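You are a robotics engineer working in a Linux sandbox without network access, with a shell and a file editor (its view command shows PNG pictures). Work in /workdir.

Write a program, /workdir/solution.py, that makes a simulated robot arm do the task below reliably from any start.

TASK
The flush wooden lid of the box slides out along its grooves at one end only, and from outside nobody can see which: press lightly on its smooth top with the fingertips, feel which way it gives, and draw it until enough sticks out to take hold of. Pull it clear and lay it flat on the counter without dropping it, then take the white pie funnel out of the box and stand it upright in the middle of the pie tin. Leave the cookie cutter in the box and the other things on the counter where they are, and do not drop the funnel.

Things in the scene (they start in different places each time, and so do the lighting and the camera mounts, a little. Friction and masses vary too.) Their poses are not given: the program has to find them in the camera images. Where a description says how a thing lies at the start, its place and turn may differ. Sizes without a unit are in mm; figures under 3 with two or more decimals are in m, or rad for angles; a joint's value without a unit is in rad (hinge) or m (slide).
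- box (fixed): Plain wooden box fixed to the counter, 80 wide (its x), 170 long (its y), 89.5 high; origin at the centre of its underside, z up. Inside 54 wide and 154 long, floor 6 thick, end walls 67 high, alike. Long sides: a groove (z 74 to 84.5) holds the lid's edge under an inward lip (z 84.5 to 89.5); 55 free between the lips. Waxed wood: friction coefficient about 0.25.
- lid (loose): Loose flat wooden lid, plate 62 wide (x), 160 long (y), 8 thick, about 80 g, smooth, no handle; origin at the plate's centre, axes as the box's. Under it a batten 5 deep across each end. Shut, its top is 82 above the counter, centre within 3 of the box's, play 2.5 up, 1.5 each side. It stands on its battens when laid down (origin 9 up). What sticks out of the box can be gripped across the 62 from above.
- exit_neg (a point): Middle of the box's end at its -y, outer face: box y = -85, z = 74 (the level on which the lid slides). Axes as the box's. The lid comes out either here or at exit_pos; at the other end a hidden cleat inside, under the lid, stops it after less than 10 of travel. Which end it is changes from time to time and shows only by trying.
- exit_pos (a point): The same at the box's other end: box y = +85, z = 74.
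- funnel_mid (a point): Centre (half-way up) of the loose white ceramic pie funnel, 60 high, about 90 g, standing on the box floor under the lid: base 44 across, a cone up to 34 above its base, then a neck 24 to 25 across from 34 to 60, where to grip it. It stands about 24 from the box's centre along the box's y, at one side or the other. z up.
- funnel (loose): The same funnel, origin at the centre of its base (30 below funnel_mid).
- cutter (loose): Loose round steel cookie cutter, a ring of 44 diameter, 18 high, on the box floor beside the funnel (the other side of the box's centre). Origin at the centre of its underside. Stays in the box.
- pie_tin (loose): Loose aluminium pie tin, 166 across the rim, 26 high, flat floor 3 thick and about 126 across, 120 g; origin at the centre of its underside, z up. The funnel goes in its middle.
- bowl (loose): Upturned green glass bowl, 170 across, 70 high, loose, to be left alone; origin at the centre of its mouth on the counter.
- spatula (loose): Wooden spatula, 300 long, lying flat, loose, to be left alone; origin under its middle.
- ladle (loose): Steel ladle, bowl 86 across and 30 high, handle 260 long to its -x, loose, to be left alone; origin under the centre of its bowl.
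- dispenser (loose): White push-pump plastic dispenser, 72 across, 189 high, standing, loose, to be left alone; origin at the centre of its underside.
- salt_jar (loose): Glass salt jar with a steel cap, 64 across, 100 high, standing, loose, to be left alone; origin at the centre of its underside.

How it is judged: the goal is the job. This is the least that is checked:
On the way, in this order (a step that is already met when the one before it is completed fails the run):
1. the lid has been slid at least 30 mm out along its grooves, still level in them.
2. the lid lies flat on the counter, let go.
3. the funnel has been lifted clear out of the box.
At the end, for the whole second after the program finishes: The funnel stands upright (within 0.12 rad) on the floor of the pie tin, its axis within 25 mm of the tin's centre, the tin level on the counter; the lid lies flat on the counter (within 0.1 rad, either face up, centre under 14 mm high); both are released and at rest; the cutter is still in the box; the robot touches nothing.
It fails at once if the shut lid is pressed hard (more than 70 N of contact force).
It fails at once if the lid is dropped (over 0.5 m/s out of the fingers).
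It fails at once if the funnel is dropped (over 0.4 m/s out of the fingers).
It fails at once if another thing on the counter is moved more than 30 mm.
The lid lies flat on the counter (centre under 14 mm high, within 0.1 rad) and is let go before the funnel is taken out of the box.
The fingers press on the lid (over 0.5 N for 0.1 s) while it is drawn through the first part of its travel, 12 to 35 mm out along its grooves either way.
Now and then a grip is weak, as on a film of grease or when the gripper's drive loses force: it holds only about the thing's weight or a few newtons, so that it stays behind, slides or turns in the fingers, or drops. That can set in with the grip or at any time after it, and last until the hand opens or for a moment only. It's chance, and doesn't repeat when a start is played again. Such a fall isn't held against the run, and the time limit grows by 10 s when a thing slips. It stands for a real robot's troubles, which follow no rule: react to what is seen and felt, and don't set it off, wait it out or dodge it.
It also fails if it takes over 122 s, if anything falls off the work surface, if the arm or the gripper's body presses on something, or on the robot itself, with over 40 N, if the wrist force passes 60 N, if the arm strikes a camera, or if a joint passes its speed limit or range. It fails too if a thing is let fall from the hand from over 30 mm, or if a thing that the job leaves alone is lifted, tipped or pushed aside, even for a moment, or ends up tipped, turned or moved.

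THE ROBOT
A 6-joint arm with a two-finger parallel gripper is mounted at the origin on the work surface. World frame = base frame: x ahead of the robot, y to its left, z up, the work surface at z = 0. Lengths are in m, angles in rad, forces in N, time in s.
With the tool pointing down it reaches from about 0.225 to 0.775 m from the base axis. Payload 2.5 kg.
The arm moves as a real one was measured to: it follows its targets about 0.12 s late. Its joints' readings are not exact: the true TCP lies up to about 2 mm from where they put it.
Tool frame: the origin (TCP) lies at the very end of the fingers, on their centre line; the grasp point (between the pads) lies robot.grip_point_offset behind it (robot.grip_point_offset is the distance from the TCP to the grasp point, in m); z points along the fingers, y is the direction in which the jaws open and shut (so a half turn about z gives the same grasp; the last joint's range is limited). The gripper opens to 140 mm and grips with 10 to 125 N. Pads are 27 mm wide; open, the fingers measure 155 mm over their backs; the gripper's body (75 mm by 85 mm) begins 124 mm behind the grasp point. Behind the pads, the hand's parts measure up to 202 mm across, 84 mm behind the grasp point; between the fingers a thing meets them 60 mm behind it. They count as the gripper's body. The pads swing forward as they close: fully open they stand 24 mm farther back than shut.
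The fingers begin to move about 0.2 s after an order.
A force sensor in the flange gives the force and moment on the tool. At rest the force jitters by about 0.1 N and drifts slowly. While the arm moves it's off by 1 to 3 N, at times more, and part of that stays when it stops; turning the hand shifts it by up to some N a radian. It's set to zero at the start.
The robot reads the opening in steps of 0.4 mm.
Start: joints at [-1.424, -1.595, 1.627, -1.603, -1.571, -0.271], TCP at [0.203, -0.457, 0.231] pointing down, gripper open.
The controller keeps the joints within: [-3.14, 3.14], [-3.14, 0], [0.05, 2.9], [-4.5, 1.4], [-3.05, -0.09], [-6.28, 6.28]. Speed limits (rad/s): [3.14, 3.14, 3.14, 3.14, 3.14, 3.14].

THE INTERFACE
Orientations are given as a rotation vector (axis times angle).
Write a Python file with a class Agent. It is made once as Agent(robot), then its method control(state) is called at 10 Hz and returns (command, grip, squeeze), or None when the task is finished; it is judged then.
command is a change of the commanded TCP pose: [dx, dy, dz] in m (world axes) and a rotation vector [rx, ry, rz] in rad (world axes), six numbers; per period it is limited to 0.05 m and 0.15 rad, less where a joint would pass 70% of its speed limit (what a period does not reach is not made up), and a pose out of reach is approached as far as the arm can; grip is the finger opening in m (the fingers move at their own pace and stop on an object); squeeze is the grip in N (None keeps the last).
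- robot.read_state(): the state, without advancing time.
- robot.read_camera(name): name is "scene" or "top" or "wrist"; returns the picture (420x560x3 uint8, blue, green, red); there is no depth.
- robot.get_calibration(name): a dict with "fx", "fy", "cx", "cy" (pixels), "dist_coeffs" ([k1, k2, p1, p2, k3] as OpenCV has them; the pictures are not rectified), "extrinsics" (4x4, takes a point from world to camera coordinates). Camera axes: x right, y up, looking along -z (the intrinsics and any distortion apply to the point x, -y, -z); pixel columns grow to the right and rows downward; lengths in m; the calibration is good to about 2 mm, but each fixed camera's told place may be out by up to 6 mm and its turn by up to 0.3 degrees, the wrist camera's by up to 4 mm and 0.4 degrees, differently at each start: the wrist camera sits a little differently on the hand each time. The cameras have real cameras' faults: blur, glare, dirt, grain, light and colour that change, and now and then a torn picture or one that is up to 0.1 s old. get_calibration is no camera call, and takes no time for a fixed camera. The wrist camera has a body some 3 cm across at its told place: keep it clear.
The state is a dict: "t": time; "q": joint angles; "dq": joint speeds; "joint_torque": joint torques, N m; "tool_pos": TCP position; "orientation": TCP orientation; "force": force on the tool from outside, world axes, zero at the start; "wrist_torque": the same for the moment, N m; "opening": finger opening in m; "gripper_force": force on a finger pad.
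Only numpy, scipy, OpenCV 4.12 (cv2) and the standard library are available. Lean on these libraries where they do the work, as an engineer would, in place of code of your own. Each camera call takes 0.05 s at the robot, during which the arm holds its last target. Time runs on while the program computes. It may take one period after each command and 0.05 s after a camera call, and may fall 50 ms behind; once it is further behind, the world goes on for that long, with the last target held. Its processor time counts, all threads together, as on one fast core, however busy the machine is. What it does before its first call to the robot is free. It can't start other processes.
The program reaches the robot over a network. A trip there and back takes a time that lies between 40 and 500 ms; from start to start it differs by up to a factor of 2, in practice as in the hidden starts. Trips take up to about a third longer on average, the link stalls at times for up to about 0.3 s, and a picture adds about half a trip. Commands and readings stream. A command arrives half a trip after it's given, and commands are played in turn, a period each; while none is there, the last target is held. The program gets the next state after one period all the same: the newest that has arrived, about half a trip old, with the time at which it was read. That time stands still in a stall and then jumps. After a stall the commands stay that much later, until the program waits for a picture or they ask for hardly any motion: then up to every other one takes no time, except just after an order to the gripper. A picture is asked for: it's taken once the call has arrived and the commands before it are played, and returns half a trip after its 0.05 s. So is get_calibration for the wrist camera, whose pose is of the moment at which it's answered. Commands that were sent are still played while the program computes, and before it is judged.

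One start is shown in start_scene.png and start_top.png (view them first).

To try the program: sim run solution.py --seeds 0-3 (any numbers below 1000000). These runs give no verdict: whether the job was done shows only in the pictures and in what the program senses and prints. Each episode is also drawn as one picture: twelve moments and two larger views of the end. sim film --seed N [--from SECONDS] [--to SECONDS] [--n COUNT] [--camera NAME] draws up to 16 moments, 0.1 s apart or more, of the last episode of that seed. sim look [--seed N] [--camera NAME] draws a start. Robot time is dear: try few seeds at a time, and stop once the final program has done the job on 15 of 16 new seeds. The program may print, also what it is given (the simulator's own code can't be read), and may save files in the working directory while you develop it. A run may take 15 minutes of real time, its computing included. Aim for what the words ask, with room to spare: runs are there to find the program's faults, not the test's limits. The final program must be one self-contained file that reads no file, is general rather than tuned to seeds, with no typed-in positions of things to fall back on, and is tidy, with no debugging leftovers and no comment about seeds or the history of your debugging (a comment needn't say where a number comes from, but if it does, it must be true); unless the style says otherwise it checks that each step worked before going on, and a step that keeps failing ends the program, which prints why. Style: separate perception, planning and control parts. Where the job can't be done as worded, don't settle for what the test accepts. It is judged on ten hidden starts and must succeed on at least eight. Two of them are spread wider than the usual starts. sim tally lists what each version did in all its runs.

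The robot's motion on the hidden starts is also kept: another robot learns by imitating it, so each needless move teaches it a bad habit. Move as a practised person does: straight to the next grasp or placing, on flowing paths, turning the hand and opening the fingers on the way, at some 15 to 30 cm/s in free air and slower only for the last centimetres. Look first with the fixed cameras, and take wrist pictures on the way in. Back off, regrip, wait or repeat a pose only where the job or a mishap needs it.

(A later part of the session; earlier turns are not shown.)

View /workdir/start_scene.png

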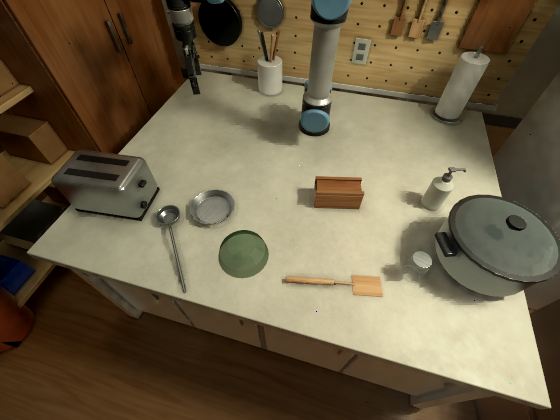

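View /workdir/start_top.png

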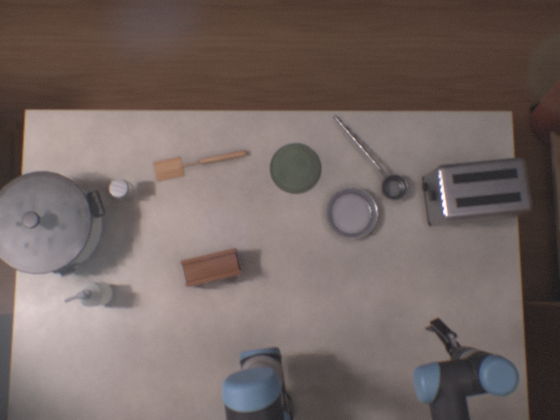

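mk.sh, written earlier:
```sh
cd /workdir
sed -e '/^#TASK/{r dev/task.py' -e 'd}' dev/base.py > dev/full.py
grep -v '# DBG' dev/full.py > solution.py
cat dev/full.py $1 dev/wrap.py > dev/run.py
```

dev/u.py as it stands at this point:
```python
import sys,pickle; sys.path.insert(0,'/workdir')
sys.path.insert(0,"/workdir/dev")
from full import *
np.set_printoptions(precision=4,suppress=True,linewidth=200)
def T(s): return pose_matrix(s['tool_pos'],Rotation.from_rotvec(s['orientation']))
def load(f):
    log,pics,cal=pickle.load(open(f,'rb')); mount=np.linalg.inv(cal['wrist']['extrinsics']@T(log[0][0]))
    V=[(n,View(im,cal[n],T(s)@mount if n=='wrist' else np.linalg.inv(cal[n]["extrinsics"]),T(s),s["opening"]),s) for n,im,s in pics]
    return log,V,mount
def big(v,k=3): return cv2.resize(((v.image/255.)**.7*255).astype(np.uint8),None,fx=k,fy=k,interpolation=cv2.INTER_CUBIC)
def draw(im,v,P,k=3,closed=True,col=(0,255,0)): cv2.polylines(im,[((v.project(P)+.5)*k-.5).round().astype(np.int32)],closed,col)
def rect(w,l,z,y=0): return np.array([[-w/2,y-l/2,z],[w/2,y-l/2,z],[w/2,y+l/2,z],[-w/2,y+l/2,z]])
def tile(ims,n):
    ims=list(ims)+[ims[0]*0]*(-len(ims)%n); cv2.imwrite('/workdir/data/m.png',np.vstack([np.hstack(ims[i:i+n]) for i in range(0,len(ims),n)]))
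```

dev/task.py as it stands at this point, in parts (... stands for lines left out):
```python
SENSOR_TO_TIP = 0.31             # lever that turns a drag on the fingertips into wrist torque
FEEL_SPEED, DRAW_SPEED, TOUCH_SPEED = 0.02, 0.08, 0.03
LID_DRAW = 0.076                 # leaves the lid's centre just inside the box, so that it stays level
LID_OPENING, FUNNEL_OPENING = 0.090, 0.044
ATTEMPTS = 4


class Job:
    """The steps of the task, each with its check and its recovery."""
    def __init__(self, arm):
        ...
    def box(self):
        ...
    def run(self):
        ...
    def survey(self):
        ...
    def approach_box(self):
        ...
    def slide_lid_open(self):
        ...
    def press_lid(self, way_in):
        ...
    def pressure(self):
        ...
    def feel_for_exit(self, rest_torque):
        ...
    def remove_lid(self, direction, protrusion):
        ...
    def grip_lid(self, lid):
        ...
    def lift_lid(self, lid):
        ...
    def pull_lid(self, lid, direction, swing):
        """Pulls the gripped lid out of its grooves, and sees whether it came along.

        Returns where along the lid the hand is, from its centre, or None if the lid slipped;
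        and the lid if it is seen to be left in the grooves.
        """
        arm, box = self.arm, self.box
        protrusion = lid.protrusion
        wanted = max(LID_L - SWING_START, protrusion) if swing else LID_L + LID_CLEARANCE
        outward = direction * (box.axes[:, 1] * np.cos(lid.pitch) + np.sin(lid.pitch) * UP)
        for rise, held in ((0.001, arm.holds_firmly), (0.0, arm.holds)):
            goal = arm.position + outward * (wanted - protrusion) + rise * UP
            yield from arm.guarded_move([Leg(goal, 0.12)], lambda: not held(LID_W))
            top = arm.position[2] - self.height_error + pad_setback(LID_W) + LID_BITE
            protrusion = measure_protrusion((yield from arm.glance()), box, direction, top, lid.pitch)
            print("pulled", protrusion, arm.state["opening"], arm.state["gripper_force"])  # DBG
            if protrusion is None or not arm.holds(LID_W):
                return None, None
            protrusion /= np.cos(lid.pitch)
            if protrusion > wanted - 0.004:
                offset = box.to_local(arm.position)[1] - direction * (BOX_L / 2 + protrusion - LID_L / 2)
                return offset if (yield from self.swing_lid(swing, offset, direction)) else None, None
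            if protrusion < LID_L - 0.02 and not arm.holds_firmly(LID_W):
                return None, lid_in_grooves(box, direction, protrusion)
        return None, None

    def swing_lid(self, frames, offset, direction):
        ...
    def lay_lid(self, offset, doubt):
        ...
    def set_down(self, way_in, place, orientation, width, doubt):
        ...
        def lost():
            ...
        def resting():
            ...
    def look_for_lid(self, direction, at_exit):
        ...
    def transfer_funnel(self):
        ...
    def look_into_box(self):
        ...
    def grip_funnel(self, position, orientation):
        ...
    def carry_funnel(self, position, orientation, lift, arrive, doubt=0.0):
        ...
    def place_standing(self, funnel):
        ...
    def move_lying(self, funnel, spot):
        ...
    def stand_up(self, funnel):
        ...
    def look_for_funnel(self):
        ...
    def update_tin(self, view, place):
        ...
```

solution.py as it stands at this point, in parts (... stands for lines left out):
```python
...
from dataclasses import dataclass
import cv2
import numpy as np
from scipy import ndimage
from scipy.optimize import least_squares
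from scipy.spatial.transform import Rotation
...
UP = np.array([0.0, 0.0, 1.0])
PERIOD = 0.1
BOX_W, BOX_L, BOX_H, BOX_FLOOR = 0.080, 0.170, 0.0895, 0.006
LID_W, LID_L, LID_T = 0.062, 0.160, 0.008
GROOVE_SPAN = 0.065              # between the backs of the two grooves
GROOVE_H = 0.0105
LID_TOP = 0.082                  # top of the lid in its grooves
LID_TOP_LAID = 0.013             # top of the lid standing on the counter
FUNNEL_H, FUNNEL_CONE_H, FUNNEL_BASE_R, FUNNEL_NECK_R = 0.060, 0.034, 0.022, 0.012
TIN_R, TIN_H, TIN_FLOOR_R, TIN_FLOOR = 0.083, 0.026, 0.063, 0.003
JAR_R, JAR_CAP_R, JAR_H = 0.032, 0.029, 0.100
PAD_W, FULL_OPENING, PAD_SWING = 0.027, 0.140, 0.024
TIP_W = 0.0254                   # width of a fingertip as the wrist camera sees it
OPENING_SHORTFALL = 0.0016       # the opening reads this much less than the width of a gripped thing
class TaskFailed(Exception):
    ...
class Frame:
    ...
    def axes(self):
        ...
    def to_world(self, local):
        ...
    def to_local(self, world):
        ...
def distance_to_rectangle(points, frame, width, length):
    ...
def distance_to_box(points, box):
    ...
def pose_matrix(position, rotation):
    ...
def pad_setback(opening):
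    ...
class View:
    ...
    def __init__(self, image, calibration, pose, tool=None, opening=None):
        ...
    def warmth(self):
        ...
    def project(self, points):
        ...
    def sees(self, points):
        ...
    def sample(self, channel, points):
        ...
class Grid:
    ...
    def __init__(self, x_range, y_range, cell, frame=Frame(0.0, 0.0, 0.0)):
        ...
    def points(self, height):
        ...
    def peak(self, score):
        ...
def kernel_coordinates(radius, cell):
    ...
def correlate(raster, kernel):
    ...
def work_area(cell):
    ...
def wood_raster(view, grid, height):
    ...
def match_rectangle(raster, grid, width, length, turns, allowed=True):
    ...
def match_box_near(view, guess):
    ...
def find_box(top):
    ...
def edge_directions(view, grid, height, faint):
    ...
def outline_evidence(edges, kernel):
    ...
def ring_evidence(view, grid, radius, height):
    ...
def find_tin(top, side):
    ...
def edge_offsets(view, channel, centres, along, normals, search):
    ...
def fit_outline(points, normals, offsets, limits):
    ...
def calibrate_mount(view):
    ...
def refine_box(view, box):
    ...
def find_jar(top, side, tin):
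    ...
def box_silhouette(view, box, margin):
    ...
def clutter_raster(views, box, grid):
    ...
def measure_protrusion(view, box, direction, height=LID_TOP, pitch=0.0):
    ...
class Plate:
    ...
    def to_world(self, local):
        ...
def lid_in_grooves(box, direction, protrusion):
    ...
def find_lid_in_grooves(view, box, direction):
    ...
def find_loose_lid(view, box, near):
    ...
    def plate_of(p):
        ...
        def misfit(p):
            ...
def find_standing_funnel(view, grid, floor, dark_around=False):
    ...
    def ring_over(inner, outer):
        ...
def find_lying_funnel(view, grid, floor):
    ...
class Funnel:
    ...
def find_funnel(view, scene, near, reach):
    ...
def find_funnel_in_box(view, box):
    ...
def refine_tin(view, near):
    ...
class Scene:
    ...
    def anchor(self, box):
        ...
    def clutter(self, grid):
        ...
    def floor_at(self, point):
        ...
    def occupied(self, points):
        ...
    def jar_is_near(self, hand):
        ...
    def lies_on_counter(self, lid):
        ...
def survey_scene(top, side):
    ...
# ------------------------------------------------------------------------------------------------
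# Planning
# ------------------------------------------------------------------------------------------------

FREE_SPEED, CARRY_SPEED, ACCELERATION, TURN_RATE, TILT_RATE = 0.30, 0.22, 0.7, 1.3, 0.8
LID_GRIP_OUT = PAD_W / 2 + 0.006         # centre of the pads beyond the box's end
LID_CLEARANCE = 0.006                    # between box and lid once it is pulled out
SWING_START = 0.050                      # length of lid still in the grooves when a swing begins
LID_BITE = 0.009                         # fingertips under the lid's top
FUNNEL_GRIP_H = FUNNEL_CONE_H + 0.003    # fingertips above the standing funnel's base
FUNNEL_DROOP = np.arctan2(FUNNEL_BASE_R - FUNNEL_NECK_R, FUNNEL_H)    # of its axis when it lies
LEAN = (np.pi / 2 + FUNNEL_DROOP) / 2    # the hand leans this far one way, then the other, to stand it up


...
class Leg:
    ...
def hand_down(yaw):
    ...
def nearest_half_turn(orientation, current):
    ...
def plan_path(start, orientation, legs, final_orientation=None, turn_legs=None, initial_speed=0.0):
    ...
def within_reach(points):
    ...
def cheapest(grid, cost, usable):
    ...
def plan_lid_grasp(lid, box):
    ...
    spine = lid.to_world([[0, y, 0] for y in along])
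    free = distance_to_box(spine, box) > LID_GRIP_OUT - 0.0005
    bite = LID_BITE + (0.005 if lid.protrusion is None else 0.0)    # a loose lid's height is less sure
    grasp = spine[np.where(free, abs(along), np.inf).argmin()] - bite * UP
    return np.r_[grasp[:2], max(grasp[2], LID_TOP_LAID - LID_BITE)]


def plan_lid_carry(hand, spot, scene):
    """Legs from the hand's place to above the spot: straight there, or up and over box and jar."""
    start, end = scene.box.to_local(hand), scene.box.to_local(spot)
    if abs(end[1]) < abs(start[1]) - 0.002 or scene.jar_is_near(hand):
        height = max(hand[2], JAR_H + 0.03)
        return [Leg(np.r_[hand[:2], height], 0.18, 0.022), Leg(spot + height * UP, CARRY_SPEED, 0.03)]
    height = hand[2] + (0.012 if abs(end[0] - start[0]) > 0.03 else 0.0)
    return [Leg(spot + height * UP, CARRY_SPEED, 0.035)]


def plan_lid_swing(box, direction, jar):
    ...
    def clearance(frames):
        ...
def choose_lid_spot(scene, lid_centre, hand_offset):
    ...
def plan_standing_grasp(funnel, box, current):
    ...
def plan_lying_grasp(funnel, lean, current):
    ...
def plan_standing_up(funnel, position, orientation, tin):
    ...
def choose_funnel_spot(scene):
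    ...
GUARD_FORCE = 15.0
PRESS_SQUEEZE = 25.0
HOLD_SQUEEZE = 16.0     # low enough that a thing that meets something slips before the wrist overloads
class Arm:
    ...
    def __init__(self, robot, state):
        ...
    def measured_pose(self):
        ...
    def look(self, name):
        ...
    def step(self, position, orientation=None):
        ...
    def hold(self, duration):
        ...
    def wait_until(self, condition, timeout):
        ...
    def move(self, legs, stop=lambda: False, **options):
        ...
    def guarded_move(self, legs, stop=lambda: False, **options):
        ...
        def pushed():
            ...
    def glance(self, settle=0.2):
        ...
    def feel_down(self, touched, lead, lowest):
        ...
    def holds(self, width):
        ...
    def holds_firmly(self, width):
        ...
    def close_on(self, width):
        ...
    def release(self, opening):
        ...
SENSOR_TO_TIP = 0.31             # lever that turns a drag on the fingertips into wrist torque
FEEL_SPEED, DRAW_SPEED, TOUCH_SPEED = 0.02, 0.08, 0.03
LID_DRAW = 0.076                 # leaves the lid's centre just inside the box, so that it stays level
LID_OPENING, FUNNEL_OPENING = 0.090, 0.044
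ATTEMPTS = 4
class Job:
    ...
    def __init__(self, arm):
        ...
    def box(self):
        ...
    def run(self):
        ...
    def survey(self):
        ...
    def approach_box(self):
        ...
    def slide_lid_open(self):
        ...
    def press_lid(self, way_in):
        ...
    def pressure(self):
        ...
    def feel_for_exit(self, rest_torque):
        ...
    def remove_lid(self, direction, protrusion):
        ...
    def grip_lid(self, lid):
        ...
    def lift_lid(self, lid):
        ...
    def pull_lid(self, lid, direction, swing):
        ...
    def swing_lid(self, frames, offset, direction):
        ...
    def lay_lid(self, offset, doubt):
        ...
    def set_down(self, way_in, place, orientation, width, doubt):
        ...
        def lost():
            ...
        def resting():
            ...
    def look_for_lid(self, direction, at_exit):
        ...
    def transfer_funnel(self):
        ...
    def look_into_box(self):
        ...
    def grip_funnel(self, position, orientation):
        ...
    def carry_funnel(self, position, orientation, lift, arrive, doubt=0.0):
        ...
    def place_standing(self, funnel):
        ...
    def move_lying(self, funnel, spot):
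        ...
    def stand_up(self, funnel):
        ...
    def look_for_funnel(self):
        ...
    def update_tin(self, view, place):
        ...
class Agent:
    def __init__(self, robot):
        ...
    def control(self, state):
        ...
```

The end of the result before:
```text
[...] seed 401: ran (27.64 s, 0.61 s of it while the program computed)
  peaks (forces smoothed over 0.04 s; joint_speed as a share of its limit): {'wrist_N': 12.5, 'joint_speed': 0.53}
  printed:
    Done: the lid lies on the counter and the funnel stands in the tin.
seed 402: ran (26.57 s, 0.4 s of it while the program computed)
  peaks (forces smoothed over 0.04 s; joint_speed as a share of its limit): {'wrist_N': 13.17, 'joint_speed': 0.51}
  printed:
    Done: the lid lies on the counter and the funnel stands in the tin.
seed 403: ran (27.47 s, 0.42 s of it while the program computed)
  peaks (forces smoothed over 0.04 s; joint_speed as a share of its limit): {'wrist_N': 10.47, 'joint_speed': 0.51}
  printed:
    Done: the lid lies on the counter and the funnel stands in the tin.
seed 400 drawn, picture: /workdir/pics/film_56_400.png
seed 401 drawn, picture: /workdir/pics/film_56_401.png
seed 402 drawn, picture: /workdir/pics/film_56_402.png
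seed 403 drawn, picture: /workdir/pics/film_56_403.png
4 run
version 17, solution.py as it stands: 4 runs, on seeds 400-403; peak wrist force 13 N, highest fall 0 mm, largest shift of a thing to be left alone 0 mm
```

```bash
cd /workdir && cat > dev/ends.py <<'E'
import sys,glob,os,cv2,numpy as np
ims=[]
for s in sys.argv[1:]:
    im=cv2.imread(max(glob.glob(f'/workdir/pics/film_*_{s}.png'),key=os.path.getmtime))
    cv2.putText(im,s,(520,720),0,1.2,(0,0,255),2); ims.append(cv2.resize(im,None,fx=.8,fy=.8,interpolation=cv2.INTER_AREA))
cv2.imwrite('/workdir/data/m.png',np.vstack([np.hstack(ims[i:i+2]) for i in range(0,len(ims),2)]))
E
python3 dev/ends.py 400 401 402 403
```

View /workdir/data/m.png

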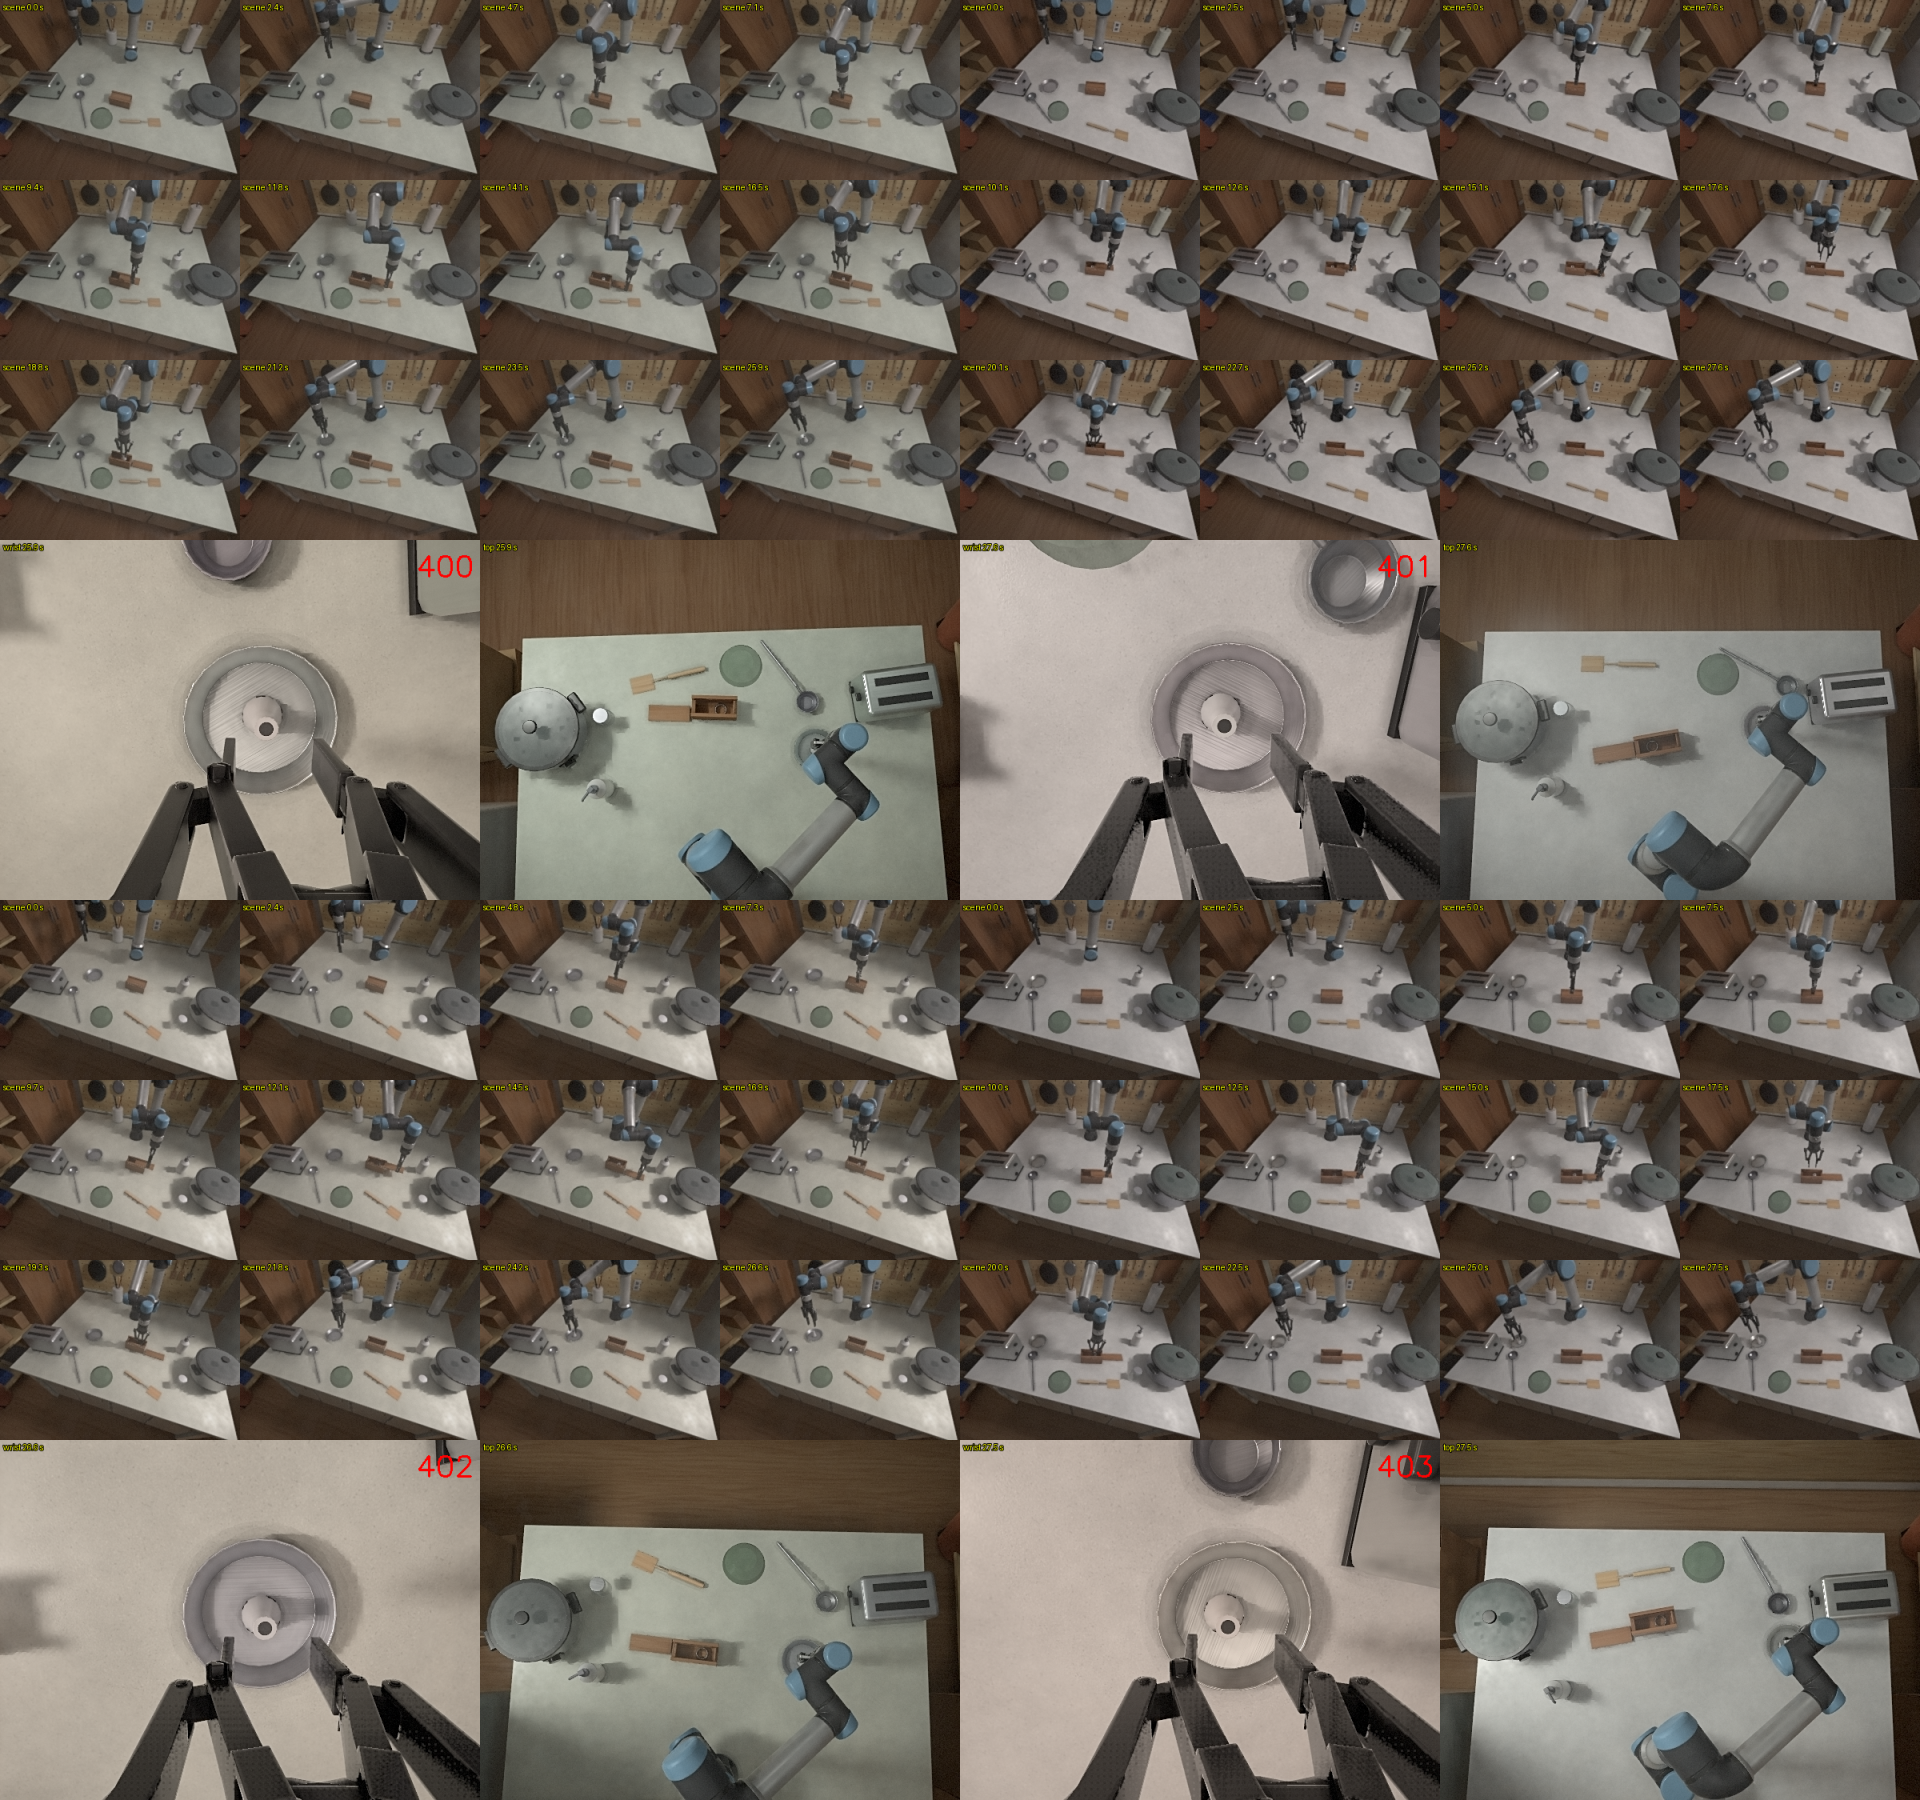

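```bash
cd /workdir && sim run solution.py --seeds 404-407 | grep -v drawn; sim tally | tail -1; python3 dev/ends.py 404 405 406 407
```

View /workdir/data/m.png

```text
seed 404: ran (29.47 s, 0.4 s of it while the program computed)
  peaks (forces smoothed over 0.04 s; joint_speed as a share of its limit): {'wrist_N': 10.92, 'joint_speed': 0.3}
  printed:
    Done: the lid lies on the counter and the funnel stands in the tin.
seed 405: ran (29.63 s, 0.36 s of it while the program computed)
  peaks (forces smoothed over 0.04 s; joint_speed as a share of its limit): {'wrist_N': 7.02, 'joint_speed': 0.25}
  printed:
    Done: the lid lies on the counter and the funnel stands in the tin.
seed 406: ran (27.21 s, 0.43 s of it while the program computed)
  peaks (forces smoothed over 0.04 s; joint_speed as a share of its limit): {'wrist_N': 11.63, 'joint_speed': 0.53}
  printed:
    Done: the lid lies on the counter and the funnel stands in the tin.
seed 407: ran (27.25 s, 0.31 s of it while the program computed)
  peaks (forces smoothed over 0.04 s; joint_speed as a share of its limit): {'wrist_N': 12.72, 'joint_speed': 0.3}
  printed:
    Done: the lid lies on the counter and the funnel stands in the tin.
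4 run
version 17, solution.py as it stands: 8 runs, on seeds 400-407; peak wrist force 13 N, highest fall 0 mm, largest shift of a thing to be left alone 19 mm
```

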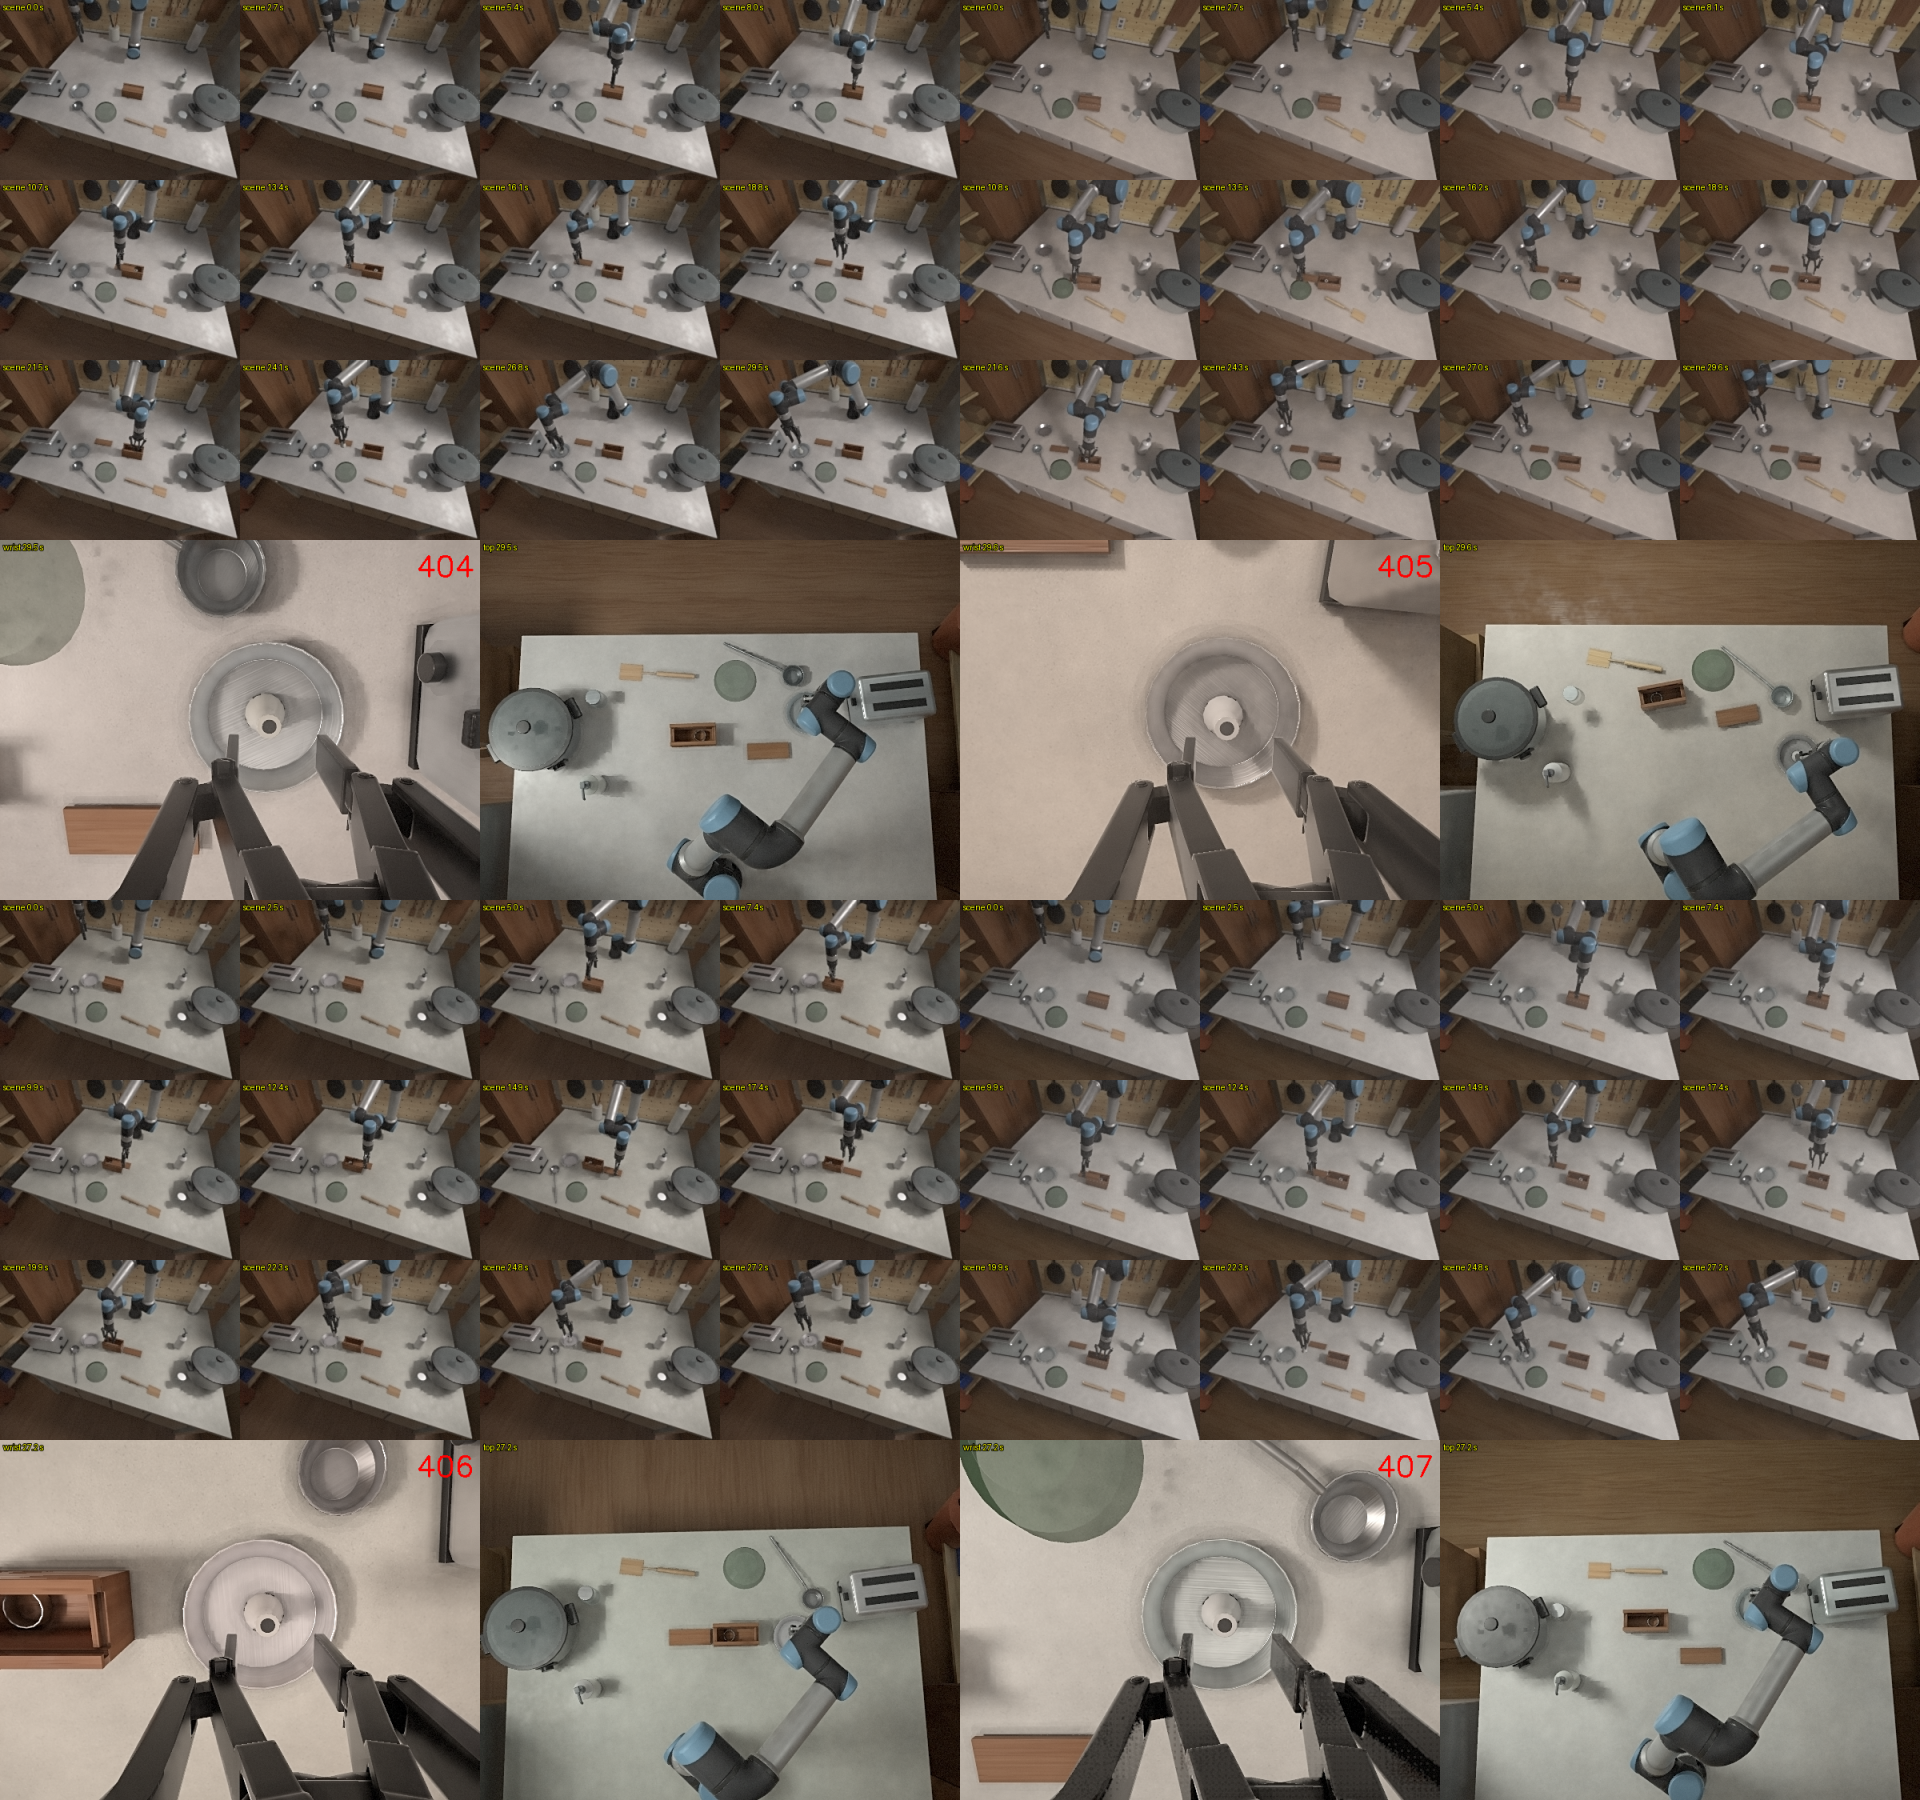

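```bash
cd /workdir && sim film --seed 405 --from 10 --to 16 --n 16 --camera wrist
```

```bash
cd /workdir && cp $(ls -t pics/part*405.png | head -1) data/m.png
```

View /workdir/data/m.png

```text
picture: /workdir/pics/part_6_405.png
```

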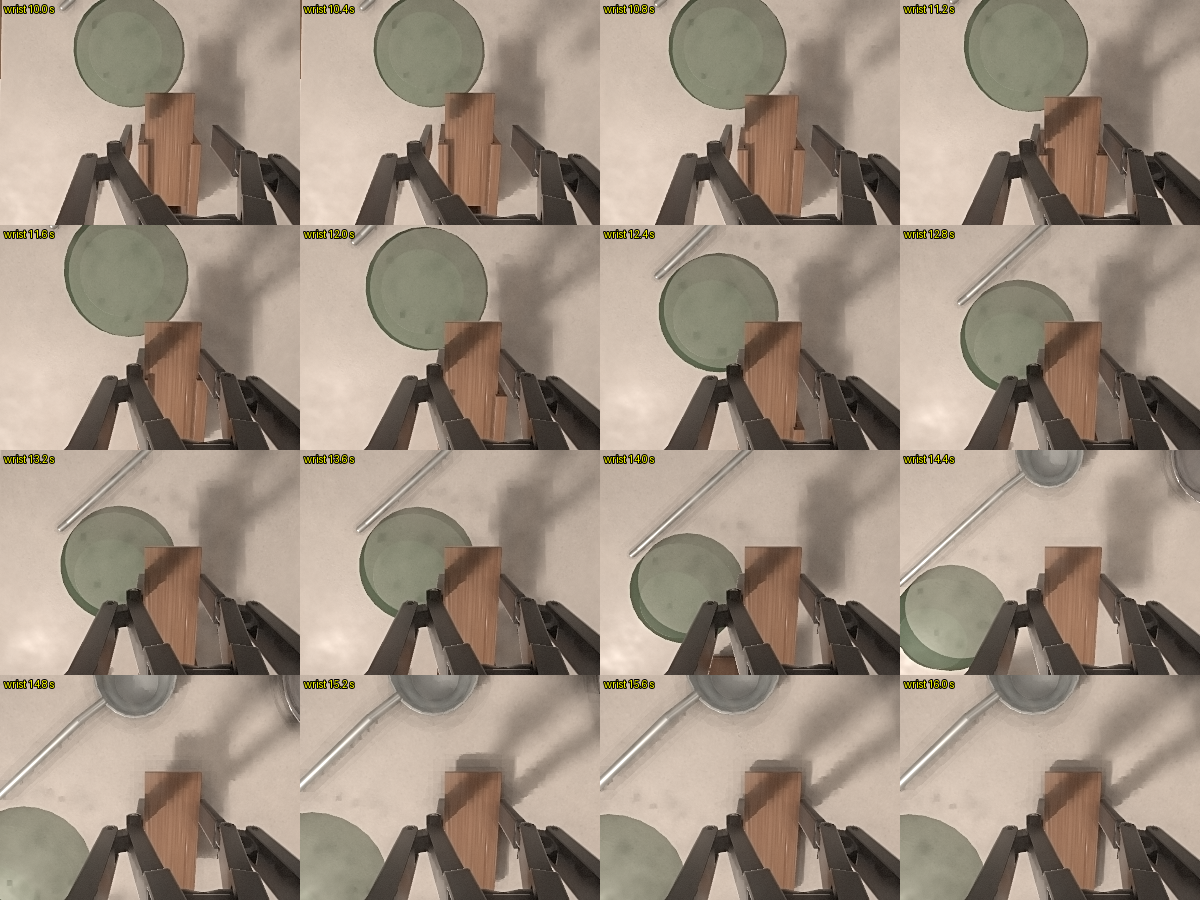

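```bash
cd /workdir && cat > dev/t5.py <<'E'
from u import *
d=pickle.load(open('data/p0.pkl','rb'))
def V(n,s): return View(cv2.imread(f'data/{n}_{s}.png'),d[n+'_c'],np.linalg.inv(d[n+'_c']['extrinsics']))
R=[]
for s in range(2,122):
    t=V('top',s); b,_=find_box(t)
    g=Grid((0.15,0.95),(-0.6,0.6),0.003)
    gr=t.sample(t.greenness-t.redness/2,g.points(0.02)); r=np.hypot(*kernel_coordinates(0.11,g.cell)); a,o=r<0.083,(r>0.088)&(r<0.11)
    c,e=g.peak(correlate(gr,a/a.sum()-o/o.sum())); l=b.to_local(c)
    gap=np.linalg.norm(np.maximum(abs(l[:2])-[.04,.085],0))-.085
    dx=max(abs(l[0])-0.031,0); free=abs(l[1])-.085-np.sqrt(.045**2-dx**2) if dx<.045 else 9
    R.append((gap,free,s,l[0],l[1],e))
R=np.array(R); print(R[R[:,0].argsort()][:10]); print(R[R[:,1].argsort()][:10]); print(R[:,5].min())
E
python3 dev/t5.py
```

```text
[[  0.0234   9.       6.       0.1484  -0.0524   0.1504]
 [  0.0238   9.     121.       0.1488  -0.057    0.1622]
 [  0.0309   0.0856  57.       0.0669  -0.1977   0.138 ]
 [  0.036    9.      37.       0.1582  -0.1109   0.1247]
 [  0.0374   9.     120.       0.1624  -0.0637   0.1403]
 [  0.0386   9.      10.       0.1549  -0.1307   0.1087]
 [  0.0398   9.      55.       0.159   -0.1227   0.0938]
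 [  0.0421   9.      90.       0.1432  -0.1592   0.1   ]
 [  0.043    9.      89.       0.1652  -0.1114   0.0965]
 [  0.044    9.       8.       0.1492  -0.1537   0.1106]]
[[ 0.0309  0.0856 57.      0.0669 -0.1977  0.138 ]
 [ 0.0464  0.0864 97.     -0.0285 -0.2164  0.1529]
 [ 0.0814  0.1429 38.      0.071  -0.2485  0.1069]
 [ 0.1255  9.      2.      0.2412 -0.1471  0.0781]
 [ 0.0234  9.      6.      0.1484 -0.0524  0.1504]
 [ 0.1685  9.      7.      0.292  -0.1119  0.128 ]
 [ 0.1484  9.      4.      0.2451 -0.1964  0.1012]
 [ 0.213   9.      3.     -0.338  -0.047   0.0517]
 [ 0.0386  9.     10.      0.1549 -0.1307  0.1087]
 [ 0.1916  9.     11.      0.3166 -0.0456  0.0983]]
0.0460747554898262
```

```bash
cd /workdir && python3 - <<'E'
def sub(path, pairs):
    s=open(path).read()
    for a,b in pairs:
        assert s.count(a)==1,(a,s.count(a))
        s=s.replace(a,b)
    open(path,'w').write(s)
sub('dev/base.py',[
('''SWING_START = 0.050 ''','''LID_LIFT = 0.0018                        # the part of the grooves' upward play that a pull uses
SWING_START = 0.050 '''),
('''def plan_lid_carry(''','''def plan_nose_up(lid, direction):
    """The lift of the hand and the pitch that raise a level lid's front end within the grooves' play.

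    Pulled out level, its front batten would catch on the top of the bowl.
    """
    tilt = LID_LIFT / (LID_L - lid.protrusion)
    return LID_LIFT + tilt * LID_GRIP_OUT, direction * tilt


def plan_lid_carry('''),
])
sub('dev/task.py',[
('LID_DRAW = 0.076                 # leaves the lid\'s centre just inside the box, so that it stays level','LID_DRAW = 0.071                 # leaves the lid\'s centre inside the box, so that it stays level'),
('''        outward = direction * (box.axes[:, 1] * np.cos(lid.pitch) + np.sin(lid.pitch) * UP)
        for rise, held in ((0.001, arm.holds_firmly), (0.0, arm.holds)):
            goal = arm.position + outward * (wanted - protrusion) + rise * UP
            yield from arm.guarded_move([Leg(goal, 0.12)], lambda: not held(LID_W))
''','''        lift, tilt = (0.001, 0.0) if swing or lid.pitch else plan_nose_up(lid, direction)
        pitch, orientation = lid.pitch + tilt, Rotation.from_rotvec(tilt * box.axes[:, 0]) * arm.orientation
        outward = direction * (box.axes[:, 1] * np.cos(pitch) + np.sin(pitch) * UP)
        for rise, held in ((lift, arm.holds_firmly), (0.0, arm.holds)):
            start, travel = arm.position + rise * UP, outward * (wanted - protrusion)
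            yield from arm.guarded_move([Leg(start + 0.05 * travel, 0.12, 0.004), Leg(start + travel, 0.12)],
                                        lambda: not held(LID_W), final_orientation=orientation, turn_legs=1)
'''),
('box, direction, top, lid.pitch)','box, direction, top, pitch)'),
('protrusion /= np.cos(lid.pitch)','protrusion /= np.cos(pitch)'),
])
E
sh dev/mk.sh; sim run dev/run.py --seeds 405,57,97 | grep -v drawn; sim tally | tail -2
```

```text
seed 405: ran (29.78 s, 0.39 s of it while the program computed)
  peaks (forces smoothed over 0.04 s; joint_speed as a share of its limit): {'wrist_N': 7.72, 'joint_speed': 0.25}
  printed:
    survey 0.653 0.07 0.19 0.73 [ 0.427 -0.448  0.   ] 0.59
    /workdir/data/r_072447.pkl
    1.0:0.26/6 2.9:0.48/6 4.5:0.47/6 protrusion -1 0.0605
    jar [0.658 0.424 0.   ] 0.59
    pulled 0.16595743979845168 0.060799 20.061239898204803
    spot [-0.125      -0.30899814  0.        ] [ 0.59371293 -0.24375028  0.        ]
    set down True False 0.1 [ 0.1 -0.2  2.5] 16.0083
    in box [-0.003 -0.023  0.006] 0.75
    set down True False -0.0 [-0.6 -1.1  4.8] 26.325
    tin moved by [0.004 0.002 0.   ] 0.51
    standing [ 0.43238545 -0.43474413  0.003     ] 1.04
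    funnel Funnel(base=array([ 0.43238545, -0.43474413,  0.003     ]), heading=None) [-0.00279524 -0.00227771  0.003     ] 28.2667
    Done: the lid lies on the counter and the funnel stands in the tin.
seed 57: ran (27.32 s, 0.38 s of it while the program computed)
  peaks (forces smoothed over 0.04 s; joint_speed as a share of its limit): {'wrist_N': 8.17, 'joint_speed': 0.49}
  printed:
    survey 0.642 0.006 -0.09 0.75 [ 0.494 -0.406  0.   ] 0.67
    /workdir/data/r_832174.pkl
    1.3:0.31/6 3.4:0.31/6 5.0:0.31/6 6.8:0.30/6 9.4:0.31/6 11.2:0.30/6 13.2:0.30/6 protrusion 1 0.063
    jar [0.65  0.426 0.   ] 0.47
    pulled 0.16596154511369599 0.060799 20.09506344795227
    spot [0.015      0.21199214 0.        ] [0.67790627 0.21634513 0.        ]
    set down True False 0.4 [-1.3  0.3  3.6] 14.45
    in box [-0.001  0.025  0.006] 0.47
    set down True False 0.1 [ 1.2 -0.6  3.6] 23.9583
    tin moved by [-0.004  0.002  0.   ] 0.45
    standing [ 0.50032539 -0.40487137  0.003     ] 0.74
    funnel Funnel(base=array([ 0.50032539, -0.40487137,  0.003     ]), heading=None) [ 0.00522652 -0.00122401  0.003     ] 25.8917
    Done: the lid lies on the counter and the funnel stands in the tin.
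seed 97: ran (28.8 s, 0.37 s of it while the program computed)
  peaks (forces smoothed over 0.04 s; joint_speed as a share of its limit): {'wrist_N': 7.97, 'joint_speed': 0.37}
  printed:
    survey 0.657 0.124 0.24 0.72 [ 0.498 -0.265  0.   ] 0.69
    /workdir/data/r_925085.pkl
    2.2:0.30/6 4.3:0.50/6 5.8:0.49/6 protrusion -1 0.0625
    jar [0.69 0.47 0.  ] 0.54
    pulled 0.16495990851809444 0.060799 19.838866889476776
    spot [-0.125      -0.06799433  0.        ] [0.55446286 0.03082844 0.        ]
    set down True False -0.1 [-1.   0.4  3.1] 16.2
    in box [-0.003  0.027  0.006] 0.76
    set down True False -0.2 [1.  1.9 5.5] 25.5417
    tin moved by [-2.00000000e-03  1.11022302e-16  0.00000000e+00] 0.6
    standing [ 0.49881438 -0.26082199  0.003     ] 1.13
    funnel Funnel(base=array([ 0.49881438, -0.26082199,  0.003     ]), heading=None) [0.00127486 0.00076386 0.003     ] 27.375
    Done: the lid lies on the counter and the funnel stands in the tin.
3 run
version 18, dev/run.py: 3 runs, on seeds 57,97,405; peak wrist force 8 N, highest fall 0 mm, largest shift of a thing to be left alone 0 mm
The program as it stands hasn't run.
```

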